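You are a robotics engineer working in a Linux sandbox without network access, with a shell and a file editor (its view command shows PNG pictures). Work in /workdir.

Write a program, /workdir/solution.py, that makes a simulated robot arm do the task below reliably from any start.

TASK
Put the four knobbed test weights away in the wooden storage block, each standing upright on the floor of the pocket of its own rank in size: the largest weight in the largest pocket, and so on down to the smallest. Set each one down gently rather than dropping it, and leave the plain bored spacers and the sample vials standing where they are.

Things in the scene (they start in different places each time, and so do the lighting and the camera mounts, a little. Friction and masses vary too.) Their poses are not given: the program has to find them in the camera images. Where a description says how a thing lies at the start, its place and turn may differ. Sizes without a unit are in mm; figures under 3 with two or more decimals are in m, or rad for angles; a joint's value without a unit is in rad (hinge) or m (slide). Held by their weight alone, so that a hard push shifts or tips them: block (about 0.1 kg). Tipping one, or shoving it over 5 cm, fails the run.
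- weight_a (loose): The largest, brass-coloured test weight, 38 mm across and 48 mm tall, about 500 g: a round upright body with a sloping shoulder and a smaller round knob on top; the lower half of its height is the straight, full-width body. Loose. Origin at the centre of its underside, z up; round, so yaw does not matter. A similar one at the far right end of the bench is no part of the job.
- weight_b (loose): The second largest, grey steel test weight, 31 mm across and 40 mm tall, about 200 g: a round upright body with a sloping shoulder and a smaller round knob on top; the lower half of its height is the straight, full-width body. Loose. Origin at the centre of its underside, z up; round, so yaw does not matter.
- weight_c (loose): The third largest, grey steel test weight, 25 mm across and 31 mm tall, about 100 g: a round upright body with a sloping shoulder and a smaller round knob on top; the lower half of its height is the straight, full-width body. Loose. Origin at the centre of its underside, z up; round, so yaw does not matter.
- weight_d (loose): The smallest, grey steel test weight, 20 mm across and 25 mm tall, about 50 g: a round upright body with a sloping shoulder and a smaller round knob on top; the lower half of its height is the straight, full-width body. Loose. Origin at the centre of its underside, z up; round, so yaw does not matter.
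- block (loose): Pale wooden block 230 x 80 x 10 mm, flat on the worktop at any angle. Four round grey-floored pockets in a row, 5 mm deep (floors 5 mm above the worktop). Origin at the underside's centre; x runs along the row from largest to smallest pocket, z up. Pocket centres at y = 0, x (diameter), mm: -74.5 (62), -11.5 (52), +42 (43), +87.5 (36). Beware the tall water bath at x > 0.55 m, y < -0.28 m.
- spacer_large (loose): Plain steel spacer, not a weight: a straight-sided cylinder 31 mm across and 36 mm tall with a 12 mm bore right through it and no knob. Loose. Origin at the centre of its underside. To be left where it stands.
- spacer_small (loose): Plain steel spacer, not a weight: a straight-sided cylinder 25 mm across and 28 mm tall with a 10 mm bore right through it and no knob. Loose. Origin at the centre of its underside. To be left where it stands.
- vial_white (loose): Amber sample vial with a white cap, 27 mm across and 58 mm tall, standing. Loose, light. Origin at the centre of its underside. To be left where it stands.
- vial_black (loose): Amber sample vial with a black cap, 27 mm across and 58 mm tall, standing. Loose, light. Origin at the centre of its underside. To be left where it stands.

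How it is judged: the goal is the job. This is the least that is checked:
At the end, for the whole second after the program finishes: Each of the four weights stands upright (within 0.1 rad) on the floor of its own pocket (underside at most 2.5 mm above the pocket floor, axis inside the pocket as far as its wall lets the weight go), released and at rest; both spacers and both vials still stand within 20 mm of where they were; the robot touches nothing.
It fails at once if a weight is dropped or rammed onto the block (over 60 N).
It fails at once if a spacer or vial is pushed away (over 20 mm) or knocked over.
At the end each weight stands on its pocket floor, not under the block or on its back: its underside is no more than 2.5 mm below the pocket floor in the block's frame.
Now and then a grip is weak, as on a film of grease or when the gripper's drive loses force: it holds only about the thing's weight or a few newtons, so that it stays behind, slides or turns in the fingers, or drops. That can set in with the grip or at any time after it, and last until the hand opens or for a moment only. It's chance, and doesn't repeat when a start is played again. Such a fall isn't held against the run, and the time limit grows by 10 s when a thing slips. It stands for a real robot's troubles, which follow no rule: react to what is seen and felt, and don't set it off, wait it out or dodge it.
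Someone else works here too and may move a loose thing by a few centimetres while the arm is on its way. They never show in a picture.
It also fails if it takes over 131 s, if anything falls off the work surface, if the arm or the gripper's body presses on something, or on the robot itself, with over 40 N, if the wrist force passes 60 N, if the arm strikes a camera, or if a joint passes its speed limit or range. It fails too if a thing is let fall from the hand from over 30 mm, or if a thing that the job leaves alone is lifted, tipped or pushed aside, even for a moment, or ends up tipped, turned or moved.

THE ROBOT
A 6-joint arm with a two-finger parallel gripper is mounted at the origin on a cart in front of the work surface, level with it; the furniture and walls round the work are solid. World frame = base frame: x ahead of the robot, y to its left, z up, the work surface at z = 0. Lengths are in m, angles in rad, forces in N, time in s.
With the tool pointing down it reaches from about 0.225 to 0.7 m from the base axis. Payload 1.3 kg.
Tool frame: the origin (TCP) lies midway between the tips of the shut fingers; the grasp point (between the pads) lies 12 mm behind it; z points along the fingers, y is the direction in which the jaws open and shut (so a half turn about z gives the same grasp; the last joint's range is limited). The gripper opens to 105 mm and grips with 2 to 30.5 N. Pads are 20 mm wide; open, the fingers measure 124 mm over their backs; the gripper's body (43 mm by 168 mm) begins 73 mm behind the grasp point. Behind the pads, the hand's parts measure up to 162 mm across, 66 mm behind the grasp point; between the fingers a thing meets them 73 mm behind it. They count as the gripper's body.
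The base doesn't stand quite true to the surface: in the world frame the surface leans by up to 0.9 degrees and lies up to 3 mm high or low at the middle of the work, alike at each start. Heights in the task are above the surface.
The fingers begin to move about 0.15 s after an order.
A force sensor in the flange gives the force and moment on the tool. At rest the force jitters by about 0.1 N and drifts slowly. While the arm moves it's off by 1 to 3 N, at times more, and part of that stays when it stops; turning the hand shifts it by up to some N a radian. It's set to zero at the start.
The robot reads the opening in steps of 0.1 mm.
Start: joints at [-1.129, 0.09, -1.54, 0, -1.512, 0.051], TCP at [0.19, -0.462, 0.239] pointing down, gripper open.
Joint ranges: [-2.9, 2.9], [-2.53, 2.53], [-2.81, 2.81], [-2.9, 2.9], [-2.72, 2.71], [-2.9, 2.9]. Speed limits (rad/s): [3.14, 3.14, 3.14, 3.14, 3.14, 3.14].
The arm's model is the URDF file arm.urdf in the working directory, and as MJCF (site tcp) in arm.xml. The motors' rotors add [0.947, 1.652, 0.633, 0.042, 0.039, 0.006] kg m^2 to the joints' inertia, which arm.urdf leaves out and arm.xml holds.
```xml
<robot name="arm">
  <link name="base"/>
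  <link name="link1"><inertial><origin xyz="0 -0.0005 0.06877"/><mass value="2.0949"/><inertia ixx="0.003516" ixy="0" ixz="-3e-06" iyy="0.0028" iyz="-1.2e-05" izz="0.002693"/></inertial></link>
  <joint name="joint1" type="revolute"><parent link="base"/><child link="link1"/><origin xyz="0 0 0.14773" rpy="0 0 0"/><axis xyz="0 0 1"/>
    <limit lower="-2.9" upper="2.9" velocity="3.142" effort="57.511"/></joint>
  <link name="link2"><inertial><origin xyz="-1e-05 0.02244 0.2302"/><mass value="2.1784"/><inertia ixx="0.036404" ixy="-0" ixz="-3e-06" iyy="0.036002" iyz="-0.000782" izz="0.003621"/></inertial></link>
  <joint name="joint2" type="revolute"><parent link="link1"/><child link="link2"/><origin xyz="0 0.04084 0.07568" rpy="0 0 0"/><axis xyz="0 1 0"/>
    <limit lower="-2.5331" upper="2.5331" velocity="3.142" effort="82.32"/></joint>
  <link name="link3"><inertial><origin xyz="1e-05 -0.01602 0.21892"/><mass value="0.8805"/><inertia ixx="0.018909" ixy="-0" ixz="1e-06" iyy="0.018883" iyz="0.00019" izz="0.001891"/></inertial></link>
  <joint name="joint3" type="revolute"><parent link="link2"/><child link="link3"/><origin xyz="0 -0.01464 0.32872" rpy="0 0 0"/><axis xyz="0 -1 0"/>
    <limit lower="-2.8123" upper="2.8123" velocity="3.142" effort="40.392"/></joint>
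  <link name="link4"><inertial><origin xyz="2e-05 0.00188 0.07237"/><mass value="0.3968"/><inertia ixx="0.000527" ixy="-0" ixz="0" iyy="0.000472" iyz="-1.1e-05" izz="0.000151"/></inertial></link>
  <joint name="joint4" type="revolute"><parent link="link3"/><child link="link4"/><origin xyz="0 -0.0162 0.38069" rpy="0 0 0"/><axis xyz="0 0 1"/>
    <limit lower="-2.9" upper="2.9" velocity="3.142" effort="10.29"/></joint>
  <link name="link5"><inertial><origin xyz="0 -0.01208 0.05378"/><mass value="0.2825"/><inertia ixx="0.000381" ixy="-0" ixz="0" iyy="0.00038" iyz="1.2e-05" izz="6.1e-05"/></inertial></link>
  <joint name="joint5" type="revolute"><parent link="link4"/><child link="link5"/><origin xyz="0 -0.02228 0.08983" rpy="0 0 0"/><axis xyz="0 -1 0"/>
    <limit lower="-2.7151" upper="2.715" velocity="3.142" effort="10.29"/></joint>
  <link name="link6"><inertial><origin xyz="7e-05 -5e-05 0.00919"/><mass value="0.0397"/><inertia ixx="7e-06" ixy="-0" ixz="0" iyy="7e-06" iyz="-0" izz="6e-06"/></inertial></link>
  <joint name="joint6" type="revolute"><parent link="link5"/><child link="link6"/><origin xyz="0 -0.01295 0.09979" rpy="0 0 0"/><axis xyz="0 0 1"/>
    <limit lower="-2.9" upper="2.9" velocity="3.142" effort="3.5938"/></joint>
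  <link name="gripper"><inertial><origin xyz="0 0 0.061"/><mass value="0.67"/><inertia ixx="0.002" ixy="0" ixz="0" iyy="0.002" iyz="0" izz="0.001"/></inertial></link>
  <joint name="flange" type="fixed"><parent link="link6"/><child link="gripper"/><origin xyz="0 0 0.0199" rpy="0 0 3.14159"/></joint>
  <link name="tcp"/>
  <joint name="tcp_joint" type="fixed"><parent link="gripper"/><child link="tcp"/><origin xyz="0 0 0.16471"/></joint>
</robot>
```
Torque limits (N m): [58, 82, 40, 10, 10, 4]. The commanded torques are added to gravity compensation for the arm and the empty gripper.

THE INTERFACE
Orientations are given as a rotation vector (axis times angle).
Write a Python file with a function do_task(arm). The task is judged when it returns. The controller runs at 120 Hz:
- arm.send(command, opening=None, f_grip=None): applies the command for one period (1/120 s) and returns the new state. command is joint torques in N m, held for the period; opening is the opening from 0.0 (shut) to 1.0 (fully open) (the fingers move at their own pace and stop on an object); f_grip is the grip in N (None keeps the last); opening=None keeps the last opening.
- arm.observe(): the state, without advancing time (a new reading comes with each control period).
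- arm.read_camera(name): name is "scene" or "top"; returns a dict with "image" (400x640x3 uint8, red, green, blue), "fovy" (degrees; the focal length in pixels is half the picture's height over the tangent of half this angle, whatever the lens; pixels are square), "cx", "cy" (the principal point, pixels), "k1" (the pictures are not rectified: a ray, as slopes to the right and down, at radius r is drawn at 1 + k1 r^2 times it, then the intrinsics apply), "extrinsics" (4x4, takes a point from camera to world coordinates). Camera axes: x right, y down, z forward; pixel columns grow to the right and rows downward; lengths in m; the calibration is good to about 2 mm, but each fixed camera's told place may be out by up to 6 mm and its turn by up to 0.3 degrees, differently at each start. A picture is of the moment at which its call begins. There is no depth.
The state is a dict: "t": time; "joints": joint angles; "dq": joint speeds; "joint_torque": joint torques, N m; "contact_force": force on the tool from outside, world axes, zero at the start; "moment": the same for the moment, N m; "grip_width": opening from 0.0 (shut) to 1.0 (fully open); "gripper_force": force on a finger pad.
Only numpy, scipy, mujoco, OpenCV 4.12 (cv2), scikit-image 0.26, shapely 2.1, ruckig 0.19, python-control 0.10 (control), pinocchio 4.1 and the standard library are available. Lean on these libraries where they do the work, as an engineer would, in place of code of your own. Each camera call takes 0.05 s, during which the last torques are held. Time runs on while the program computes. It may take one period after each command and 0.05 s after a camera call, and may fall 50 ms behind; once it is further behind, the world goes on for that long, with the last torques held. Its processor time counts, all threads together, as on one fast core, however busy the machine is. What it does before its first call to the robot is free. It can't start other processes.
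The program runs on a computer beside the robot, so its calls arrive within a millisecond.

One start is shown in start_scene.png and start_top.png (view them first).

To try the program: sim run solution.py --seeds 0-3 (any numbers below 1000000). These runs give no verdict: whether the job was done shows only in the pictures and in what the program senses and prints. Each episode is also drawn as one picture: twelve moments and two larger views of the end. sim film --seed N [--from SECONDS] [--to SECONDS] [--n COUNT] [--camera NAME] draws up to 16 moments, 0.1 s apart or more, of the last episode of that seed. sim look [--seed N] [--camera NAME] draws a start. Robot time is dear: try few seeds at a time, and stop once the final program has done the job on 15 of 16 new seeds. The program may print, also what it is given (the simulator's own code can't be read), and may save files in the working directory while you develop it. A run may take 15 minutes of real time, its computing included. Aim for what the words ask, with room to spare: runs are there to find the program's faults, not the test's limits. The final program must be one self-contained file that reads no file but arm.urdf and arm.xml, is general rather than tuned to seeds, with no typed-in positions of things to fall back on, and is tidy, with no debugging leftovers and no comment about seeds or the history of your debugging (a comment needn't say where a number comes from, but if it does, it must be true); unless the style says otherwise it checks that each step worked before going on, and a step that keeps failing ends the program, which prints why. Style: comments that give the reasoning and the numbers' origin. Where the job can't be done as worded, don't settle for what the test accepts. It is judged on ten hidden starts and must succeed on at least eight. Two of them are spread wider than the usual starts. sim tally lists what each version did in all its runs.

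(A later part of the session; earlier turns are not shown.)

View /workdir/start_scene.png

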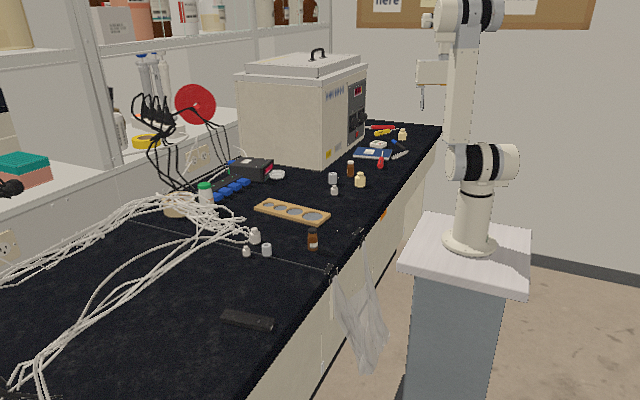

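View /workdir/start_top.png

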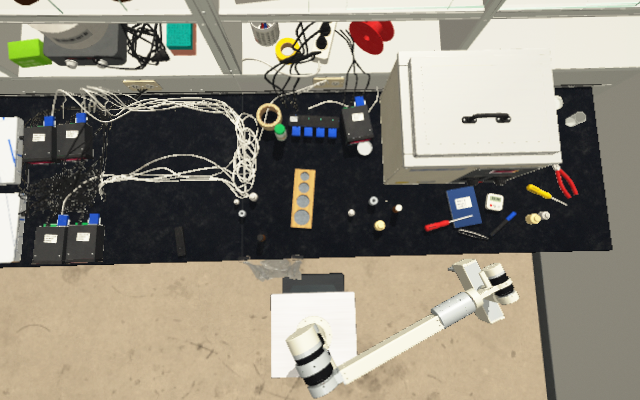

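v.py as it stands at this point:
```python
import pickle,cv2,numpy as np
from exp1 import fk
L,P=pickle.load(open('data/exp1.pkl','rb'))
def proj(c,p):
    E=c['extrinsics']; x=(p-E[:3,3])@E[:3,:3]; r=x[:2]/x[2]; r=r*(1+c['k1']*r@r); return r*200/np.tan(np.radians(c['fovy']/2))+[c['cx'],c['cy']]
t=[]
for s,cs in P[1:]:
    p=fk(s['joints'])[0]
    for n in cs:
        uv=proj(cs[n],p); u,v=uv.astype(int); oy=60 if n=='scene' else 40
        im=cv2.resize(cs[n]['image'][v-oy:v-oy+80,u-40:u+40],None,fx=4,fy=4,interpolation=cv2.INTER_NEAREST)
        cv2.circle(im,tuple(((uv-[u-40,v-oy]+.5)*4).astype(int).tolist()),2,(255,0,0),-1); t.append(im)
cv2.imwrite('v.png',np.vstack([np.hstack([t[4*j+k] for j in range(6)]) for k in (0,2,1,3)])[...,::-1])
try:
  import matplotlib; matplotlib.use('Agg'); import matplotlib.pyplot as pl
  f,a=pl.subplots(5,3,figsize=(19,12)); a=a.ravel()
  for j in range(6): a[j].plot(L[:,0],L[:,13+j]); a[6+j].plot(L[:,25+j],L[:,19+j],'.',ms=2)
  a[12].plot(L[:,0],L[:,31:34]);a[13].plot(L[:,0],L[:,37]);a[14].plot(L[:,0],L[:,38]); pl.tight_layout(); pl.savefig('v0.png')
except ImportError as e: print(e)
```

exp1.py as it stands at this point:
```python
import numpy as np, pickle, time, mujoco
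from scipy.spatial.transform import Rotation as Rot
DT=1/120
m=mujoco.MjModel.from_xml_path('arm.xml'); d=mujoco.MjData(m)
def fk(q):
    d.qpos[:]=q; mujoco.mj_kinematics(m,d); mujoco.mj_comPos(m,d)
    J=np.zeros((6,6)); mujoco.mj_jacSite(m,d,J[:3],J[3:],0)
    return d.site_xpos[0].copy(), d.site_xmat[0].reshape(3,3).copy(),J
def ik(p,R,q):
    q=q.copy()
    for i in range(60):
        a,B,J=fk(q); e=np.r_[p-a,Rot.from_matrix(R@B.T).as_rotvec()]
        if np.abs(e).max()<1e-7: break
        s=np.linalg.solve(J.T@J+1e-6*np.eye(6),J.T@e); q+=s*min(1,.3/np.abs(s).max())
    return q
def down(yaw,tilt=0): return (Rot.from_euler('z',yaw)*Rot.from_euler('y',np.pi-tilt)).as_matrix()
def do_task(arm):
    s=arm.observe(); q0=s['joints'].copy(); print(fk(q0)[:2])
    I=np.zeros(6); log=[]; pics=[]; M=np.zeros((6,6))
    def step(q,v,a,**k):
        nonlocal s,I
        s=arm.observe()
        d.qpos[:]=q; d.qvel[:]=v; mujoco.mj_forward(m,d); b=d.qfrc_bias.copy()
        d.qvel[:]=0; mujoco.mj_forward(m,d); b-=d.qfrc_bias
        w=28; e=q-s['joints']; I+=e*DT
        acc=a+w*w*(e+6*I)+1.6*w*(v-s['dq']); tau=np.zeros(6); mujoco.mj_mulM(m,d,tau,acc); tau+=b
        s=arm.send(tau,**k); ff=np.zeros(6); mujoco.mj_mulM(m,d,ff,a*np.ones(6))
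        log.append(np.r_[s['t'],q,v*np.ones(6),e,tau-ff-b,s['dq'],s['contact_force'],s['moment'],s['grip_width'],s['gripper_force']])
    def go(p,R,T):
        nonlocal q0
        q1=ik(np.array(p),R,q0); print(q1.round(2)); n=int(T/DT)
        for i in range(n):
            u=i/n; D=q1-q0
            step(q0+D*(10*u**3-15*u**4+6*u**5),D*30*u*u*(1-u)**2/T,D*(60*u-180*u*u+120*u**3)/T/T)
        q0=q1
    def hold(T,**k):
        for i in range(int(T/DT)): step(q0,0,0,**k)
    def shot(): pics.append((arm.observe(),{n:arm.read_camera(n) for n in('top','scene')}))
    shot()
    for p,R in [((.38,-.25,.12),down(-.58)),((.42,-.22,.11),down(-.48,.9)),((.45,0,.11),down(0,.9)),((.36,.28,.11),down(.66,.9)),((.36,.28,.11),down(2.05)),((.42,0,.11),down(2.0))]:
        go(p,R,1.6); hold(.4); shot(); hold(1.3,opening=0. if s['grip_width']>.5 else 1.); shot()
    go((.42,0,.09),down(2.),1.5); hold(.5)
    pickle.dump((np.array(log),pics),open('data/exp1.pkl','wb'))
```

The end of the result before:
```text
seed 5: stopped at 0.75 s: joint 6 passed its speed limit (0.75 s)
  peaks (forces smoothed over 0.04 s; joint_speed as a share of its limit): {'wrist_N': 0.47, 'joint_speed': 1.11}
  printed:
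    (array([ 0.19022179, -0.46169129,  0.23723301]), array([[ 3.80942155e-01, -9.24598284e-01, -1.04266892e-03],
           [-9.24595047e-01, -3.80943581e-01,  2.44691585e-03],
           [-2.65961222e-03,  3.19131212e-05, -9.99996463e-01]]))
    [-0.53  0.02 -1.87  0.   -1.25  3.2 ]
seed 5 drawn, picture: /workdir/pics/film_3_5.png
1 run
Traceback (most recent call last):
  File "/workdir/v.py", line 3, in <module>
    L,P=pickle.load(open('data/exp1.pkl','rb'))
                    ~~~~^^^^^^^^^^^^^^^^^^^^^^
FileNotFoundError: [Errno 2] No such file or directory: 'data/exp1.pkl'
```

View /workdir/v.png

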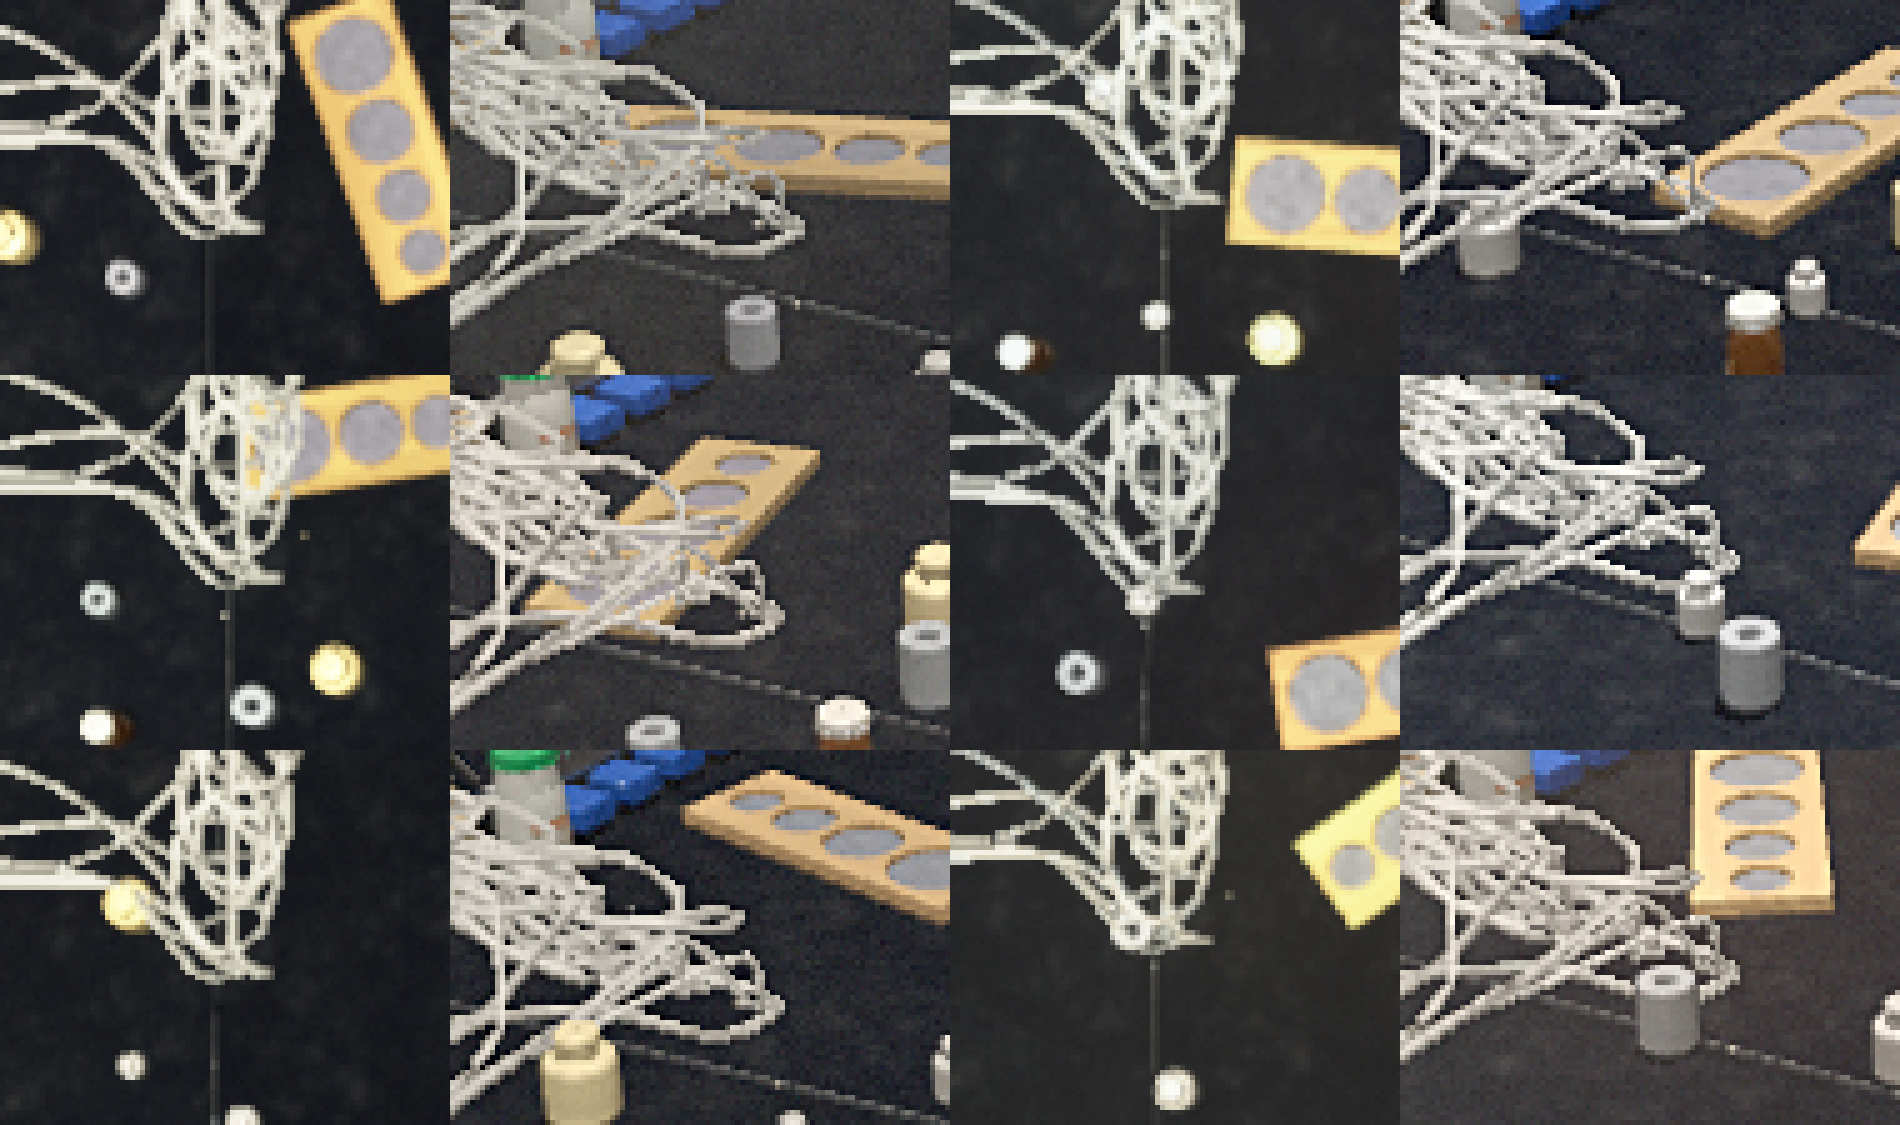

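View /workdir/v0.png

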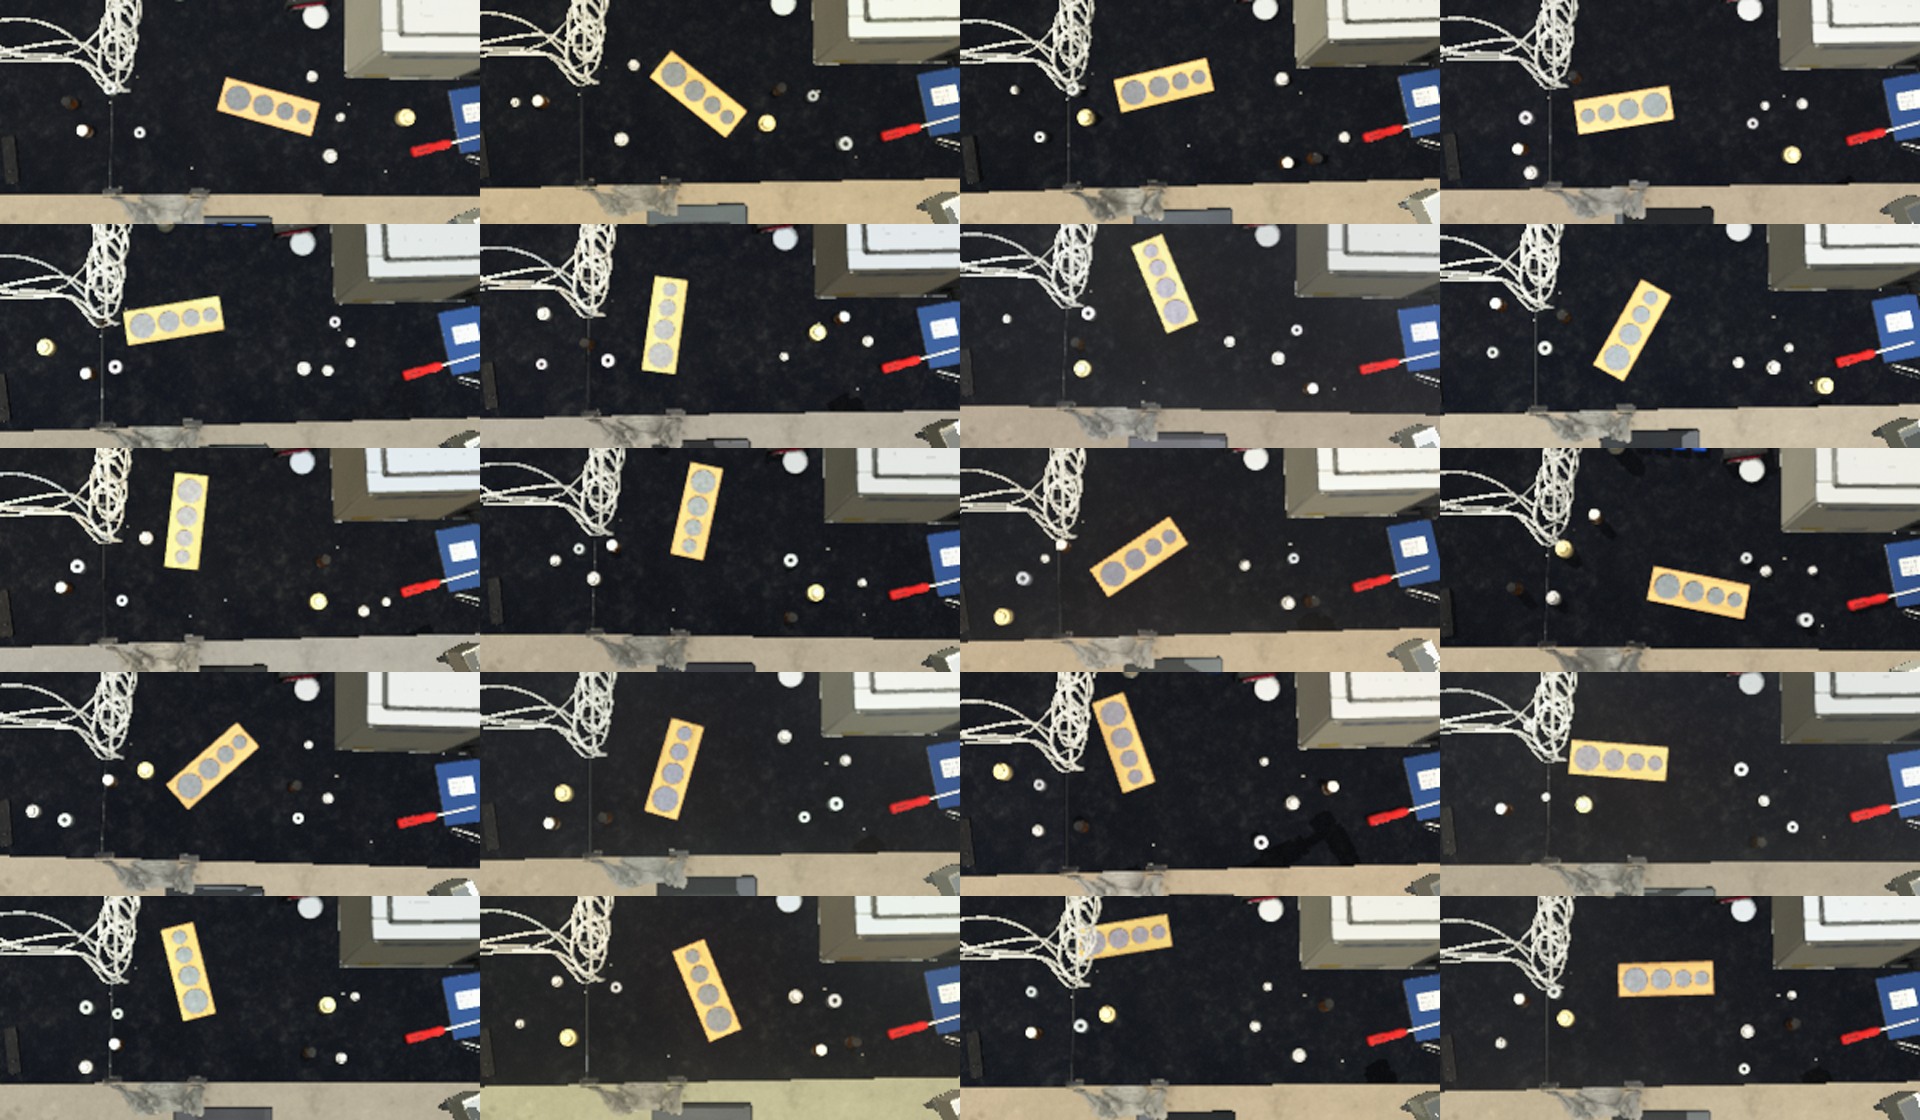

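```bash
cd /workdir; rm v.png v0.png; sed -i "s/Rot.from_euler('y',np.pi-tilt))/Rot.from_euler('y',-tilt)*Rot.from_euler('x',np.pi))/" exp1.py; sim run exp1.py --seeds 5; python3 v.py
```

```text
seed 5: ran (24.4 s)
  peaks (forces smoothed over 0.04 s; joint_speed as a share of its limit): {'wrist_N': 0.6, 'joint_speed': 0.67}
  printed:
    (array([ 0.19022179, -0.46169129,  0.23723301]), array([[ 3.80942155e-01, -9.24598284e-01, -1.04266892e-03],
           [-9.24595047e-01, -3.80943581e-01,  2.44691585e-03],
           [-2.65961222e-03,  3.19131212e-05, -9.99996463e-01]]))
    [-0.53  0.02 -1.87  0.   -1.25  0.05]
    [-0.4  -0.53 -2.62 -0.4  -0.17  0.45]
    [ 0.1  -0.66 -2.69 -0.35 -0.23  0.41]
    [ 0.76 -0.63 -2.67 -0.38 -0.21  0.43]
    [ 0.72  0.04 -1.88 -0.   -1.23 -1.33]
    [ 0.06 -0.07 -1.98 -0.   -1.23 -1.94]
    [ 0.06 -0.05 -2.01 -0.   -1.18 -1.94]
seed 5 drawn, picture: /workdir/pics/film_4_5.png
1 run
```

View /workdir/v.png

View /workdir/v0.png

View /workdir/pics/film_4_5.png

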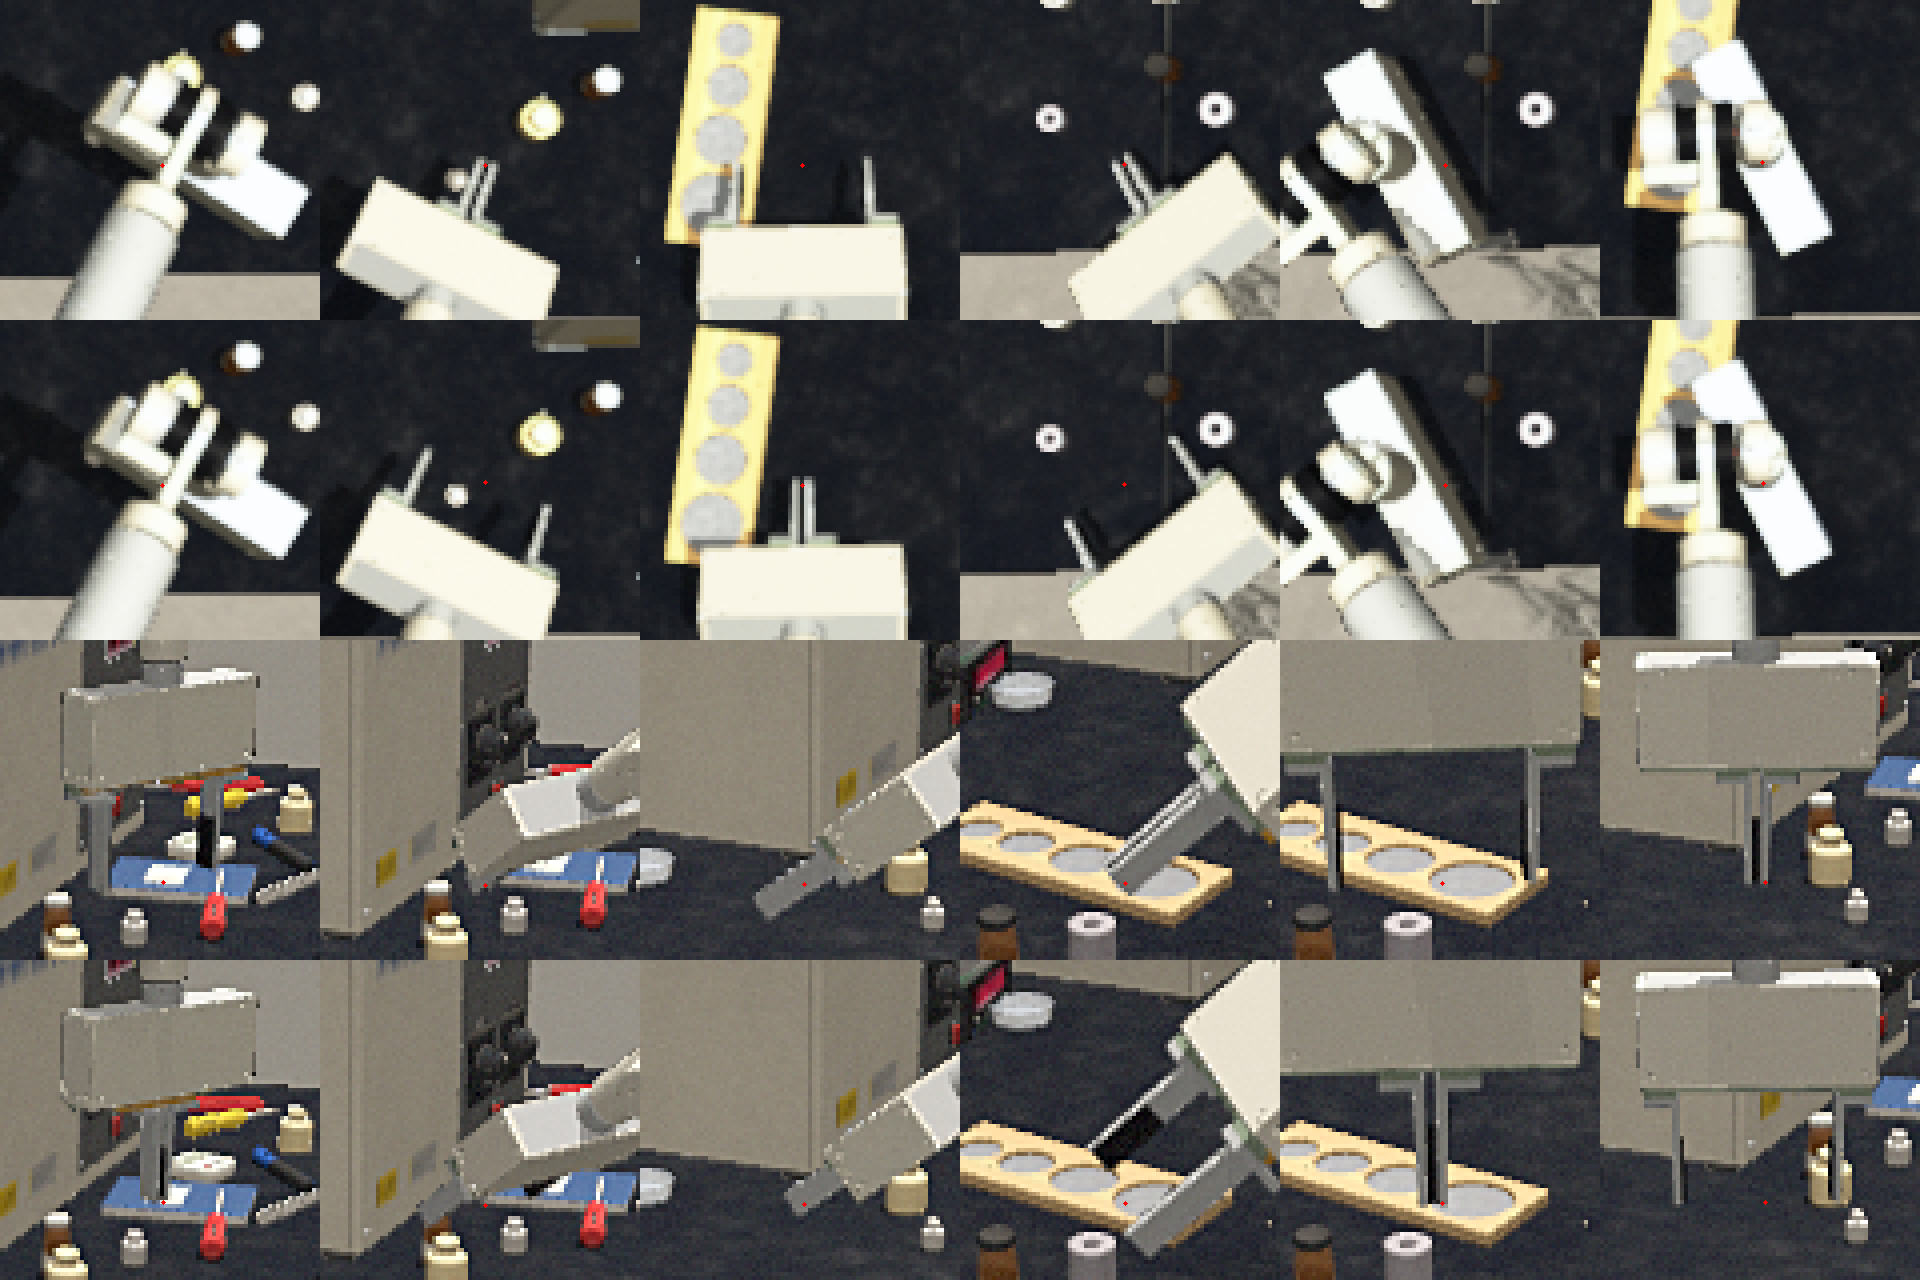

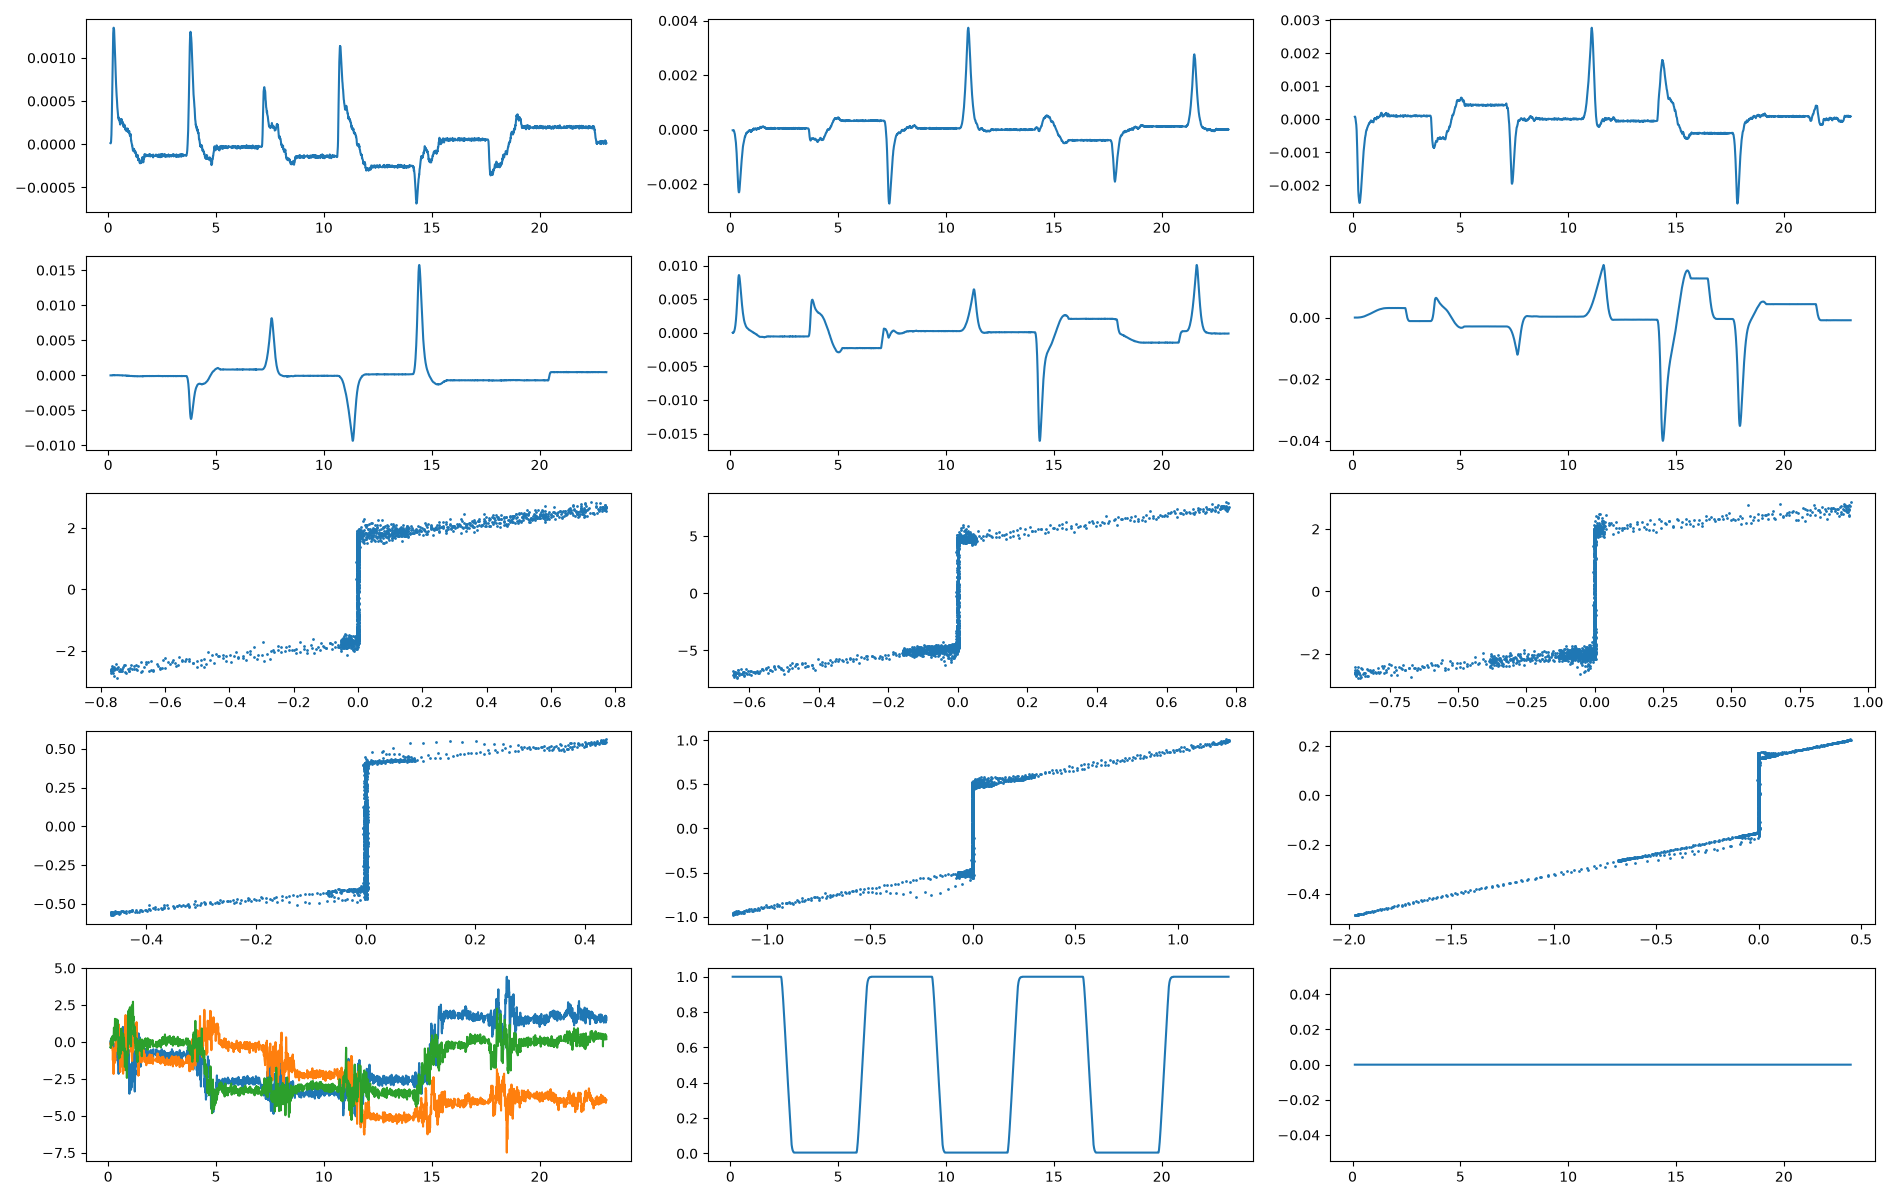

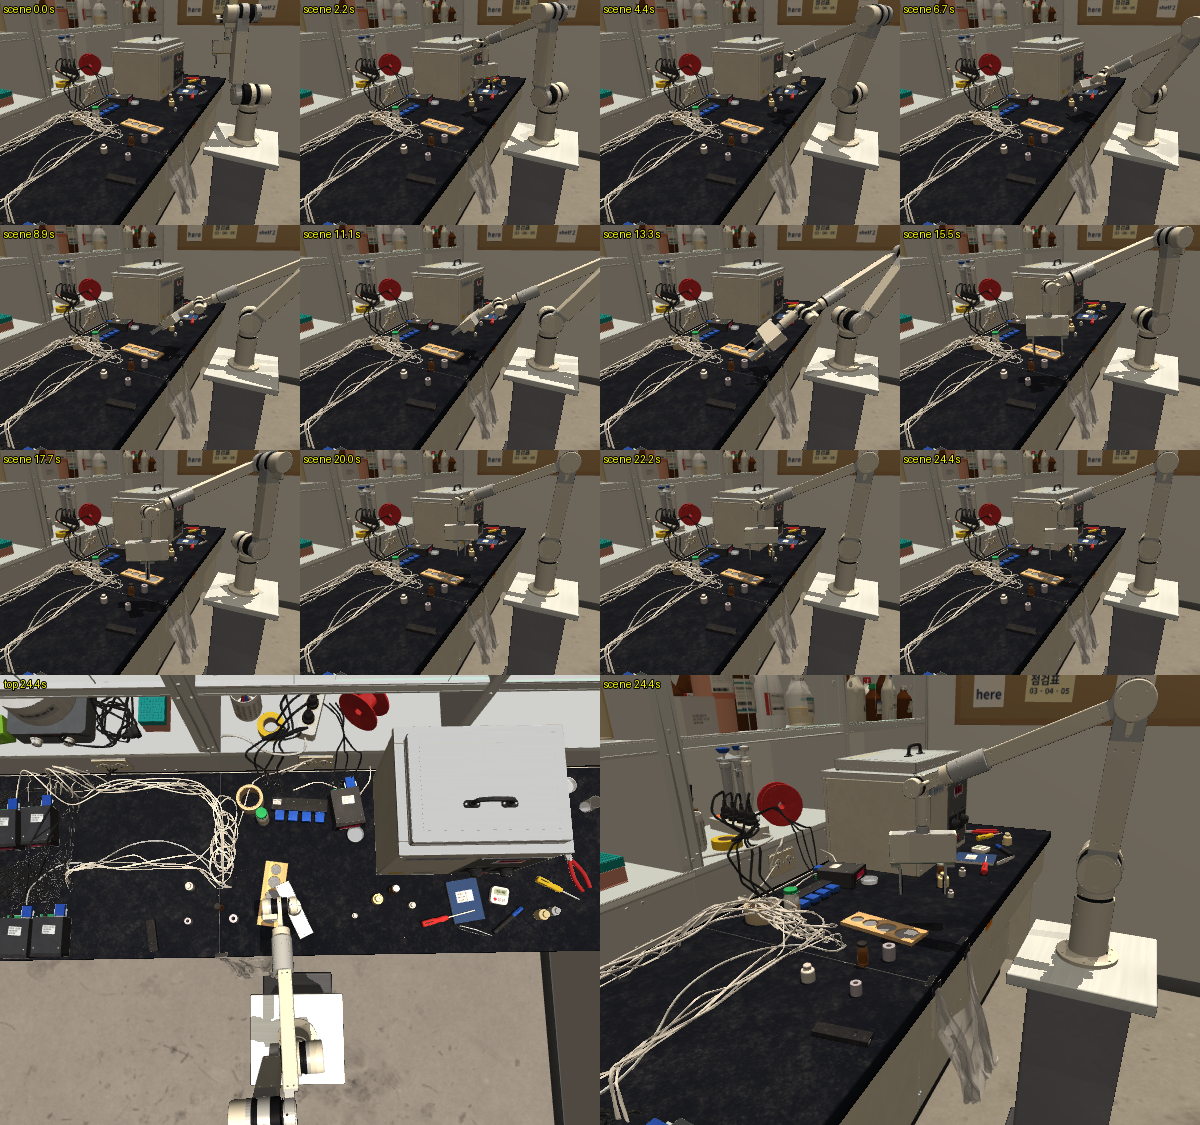

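```bash
cd /workdir; (for s in $(seq 40 99); do for c in top scene; do p=$(sim look --seed $s --camera $c | awk '{print $2}'); cp $p looks/${c}_$s.png; done; done)
cat > reg.py <<'E'
# approximate calibrations for the look pictures, by registering them on calibrated ones
import pickle,glob,cv2,numpy as np
from scipy.optimize import least_squares
from scipy.spatial.transform import Rotation as Rot
ref=pickle.load(open('data/exp1.pkl','rb'))[1][0][1]
def F(c): return 200/np.tan(np.radians(c['fovy']/2))
def proj(c,E,p):
    x=(p-E[:3,3])@E[:3,:3]; r=x[:,:2]/x[:,2:]; r=r*(1+c['k1']*(r*r).sum(1,keepdims=True)); return r*F(c)+[c['cx'],c['cy']]
def back(c,uv,z=0.01):
    d=(uv-[c['cx'],c['cy']])/F(c); r=d
    for i in range(4): r=d/(1+c['k1']*(r*r).sum(1,keepdims=True))
    E=c['extrinsics']; v=np.c_[r,np.ones(len(r))]@E[:3,:3].T; return E[:3,3]+v*((z-E[2,3])/v[:,2:])
sift=cv2.SIFT_create(contrastThreshold=0.02,enable_precise_upscale=True); out={}
for n,c in ref.items():
    k0,d0=sift.detectAndCompute(cv2.cvtColor(c['image'],cv2.COLOR_RGB2GRAY),None); P=back(c,np.array([k.pt for k in k0]))
    ok=(P[:,0]>.22)&(P[:,0]<.85)&(abs(P[:,1])<1.1); P=P[ok]; d0=d0[ok]; N=[]
    for s in range(100):
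        im=cv2.imread(f'looks/{n}_{s}.png')[...,::-1].copy(); k,d=sift.detectAndCompute(cv2.cvtColor(im,cv2.COLOR_RGB2GRAY),None)
        m=[a for a,b in cv2.BFMatcher().knnMatch(d0,d,2) if a.distance<.8*b.distance]
        X=P[[a.queryIdx for a in m]]; U=np.array([k[a.trainIdx].pt for a in m]); g=np.linalg.norm(proj(c,c['extrinsics'],X)-U,axis=1)<40; X=X[g];U=U[g]
        def E(x):
            e=c['extrinsics'].copy(); e[:3,:3]=Rot.from_rotvec(x[:3]).as_matrix()@e[:3,:3]; e[:3,3]+=x[3:]; return e
        x=np.zeros(6)
        for fs in (5,.5): r=least_squares(lambda x:np.r_[(proj(c,E(x),X)-U).ravel(),x*10],x,loss='cauchy',f_scale=fs); x=r.x
        N.append((abs(r.fun)<.7).sum()//2); out.setdefault(s,{})[n]=dict(c,image=im,extrinsics=E(x))
    print(n,min(N),np.median(N))
pickle.dump(out,open('data/looks.pkl','wb'))
# ortho mean/max
xs=np.arange(.8,.2,-.001); ys=np.arange(.6,-.6,-.001); G=np.stack(list(np.meshgrid(xs,ys,indexing='ij'))+[np.full((len(xs),len(ys)),.02)],-1)
st=[cv2.remap(o['top']['image'],proj(o['top'],o['top']['extrinsics'],G.reshape(-1,3)).reshape(len(xs),len(ys),2).astype('f'),None,1) for o in out.values()]
im=np.vstack([np.max(st,0),np.median(st,0).astype('u1')]); im[::100]=(0,160,0); im[:,::100]=(0,160,0); cv2.imwrite('v0.png',im[...,::-1])
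L=pickle.load(open('data/exp1.pkl','rb'))[0]
for j in range(6):
    v=L[:,25+j]; g=abs(v)>.03; print(np.linalg.lstsq(np.c_[np.sign(v[g]),v[g]],L[g,19+j])[0])
E
python3 reg.py; python3 -c "
import cv2,numpy as np
t=[cv2.resize(cv2.imread(f'looks/scene_{s}.png')[230:300,200:320],None,fx=8,fy=8,interpolation=cv2.INTER_NEAREST) for s in (10,13,20,30)]
cv2.imwrite('v.png',np.vstack([np.hstack(t[:2]),np.hstack(t[2:])]))"
```

View /workdir/v.png

View /workdir/v0.png

```text
top 95 136.5
scene 29 66.0
[1.71363411 1.20532367]
[4.66490316 3.702619  ]
[1.97230053 0.71392611]
[0.41428073 0.30084584]
[0.48821665 0.40140826]
[0.15270795 0.16855173]
```

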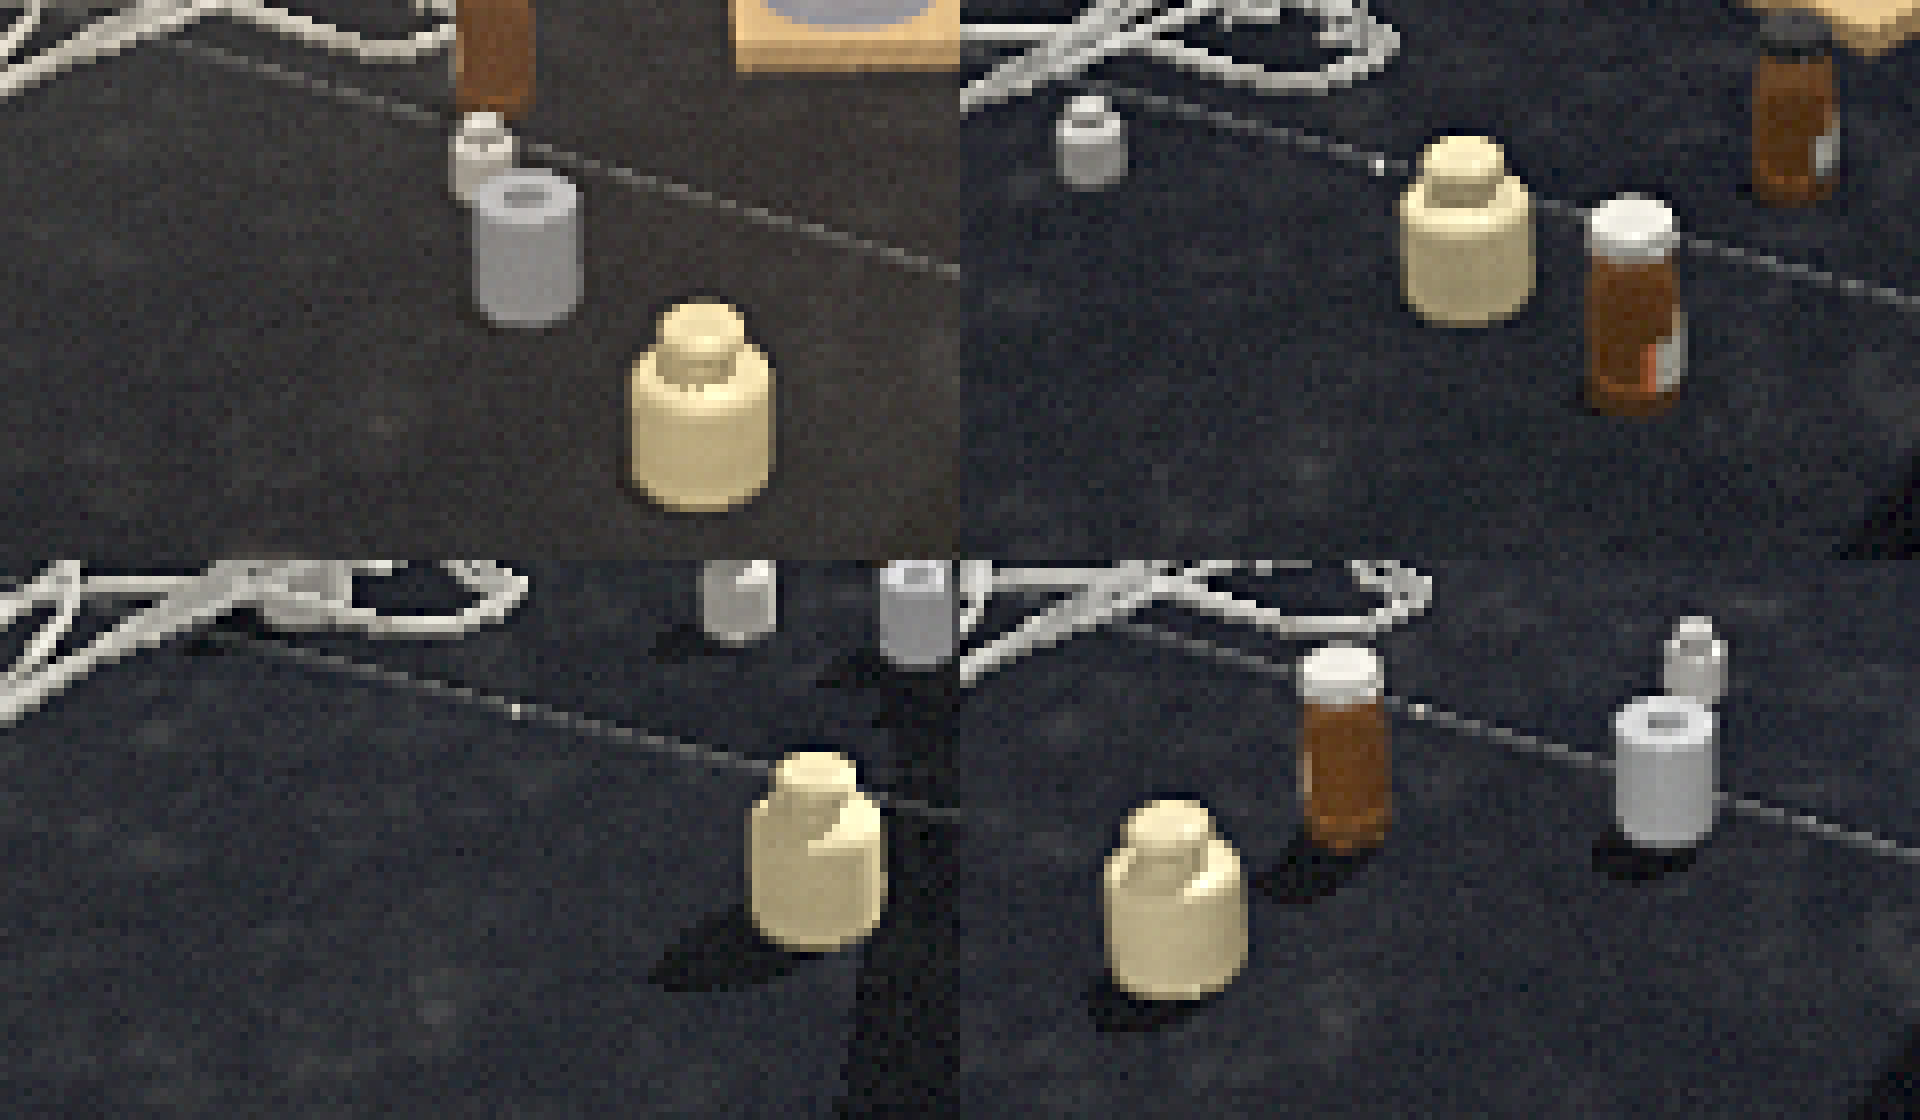

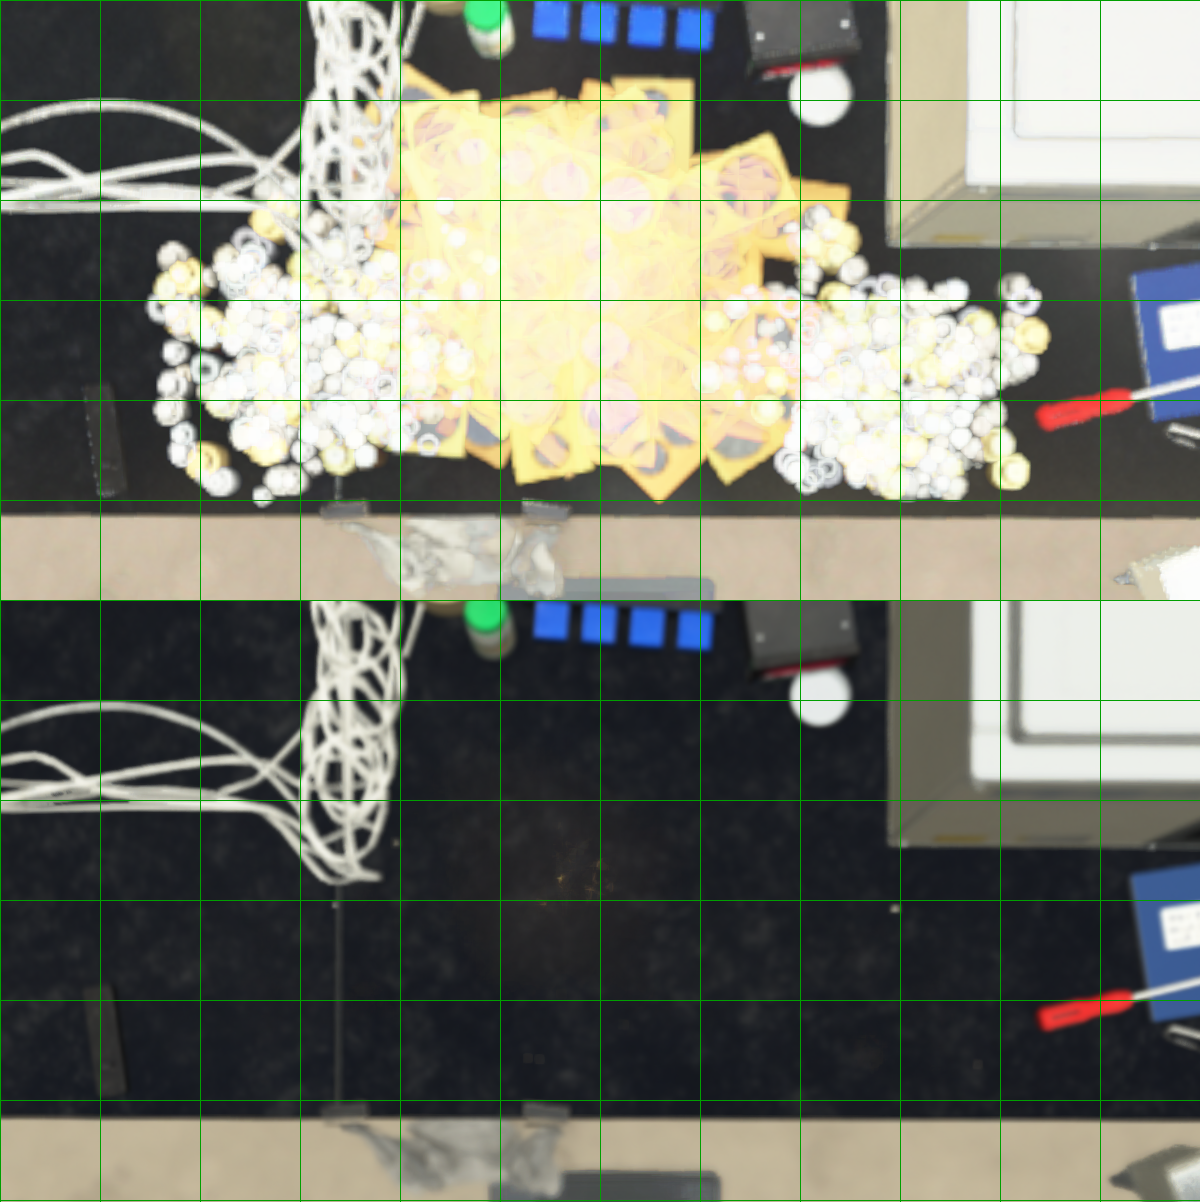

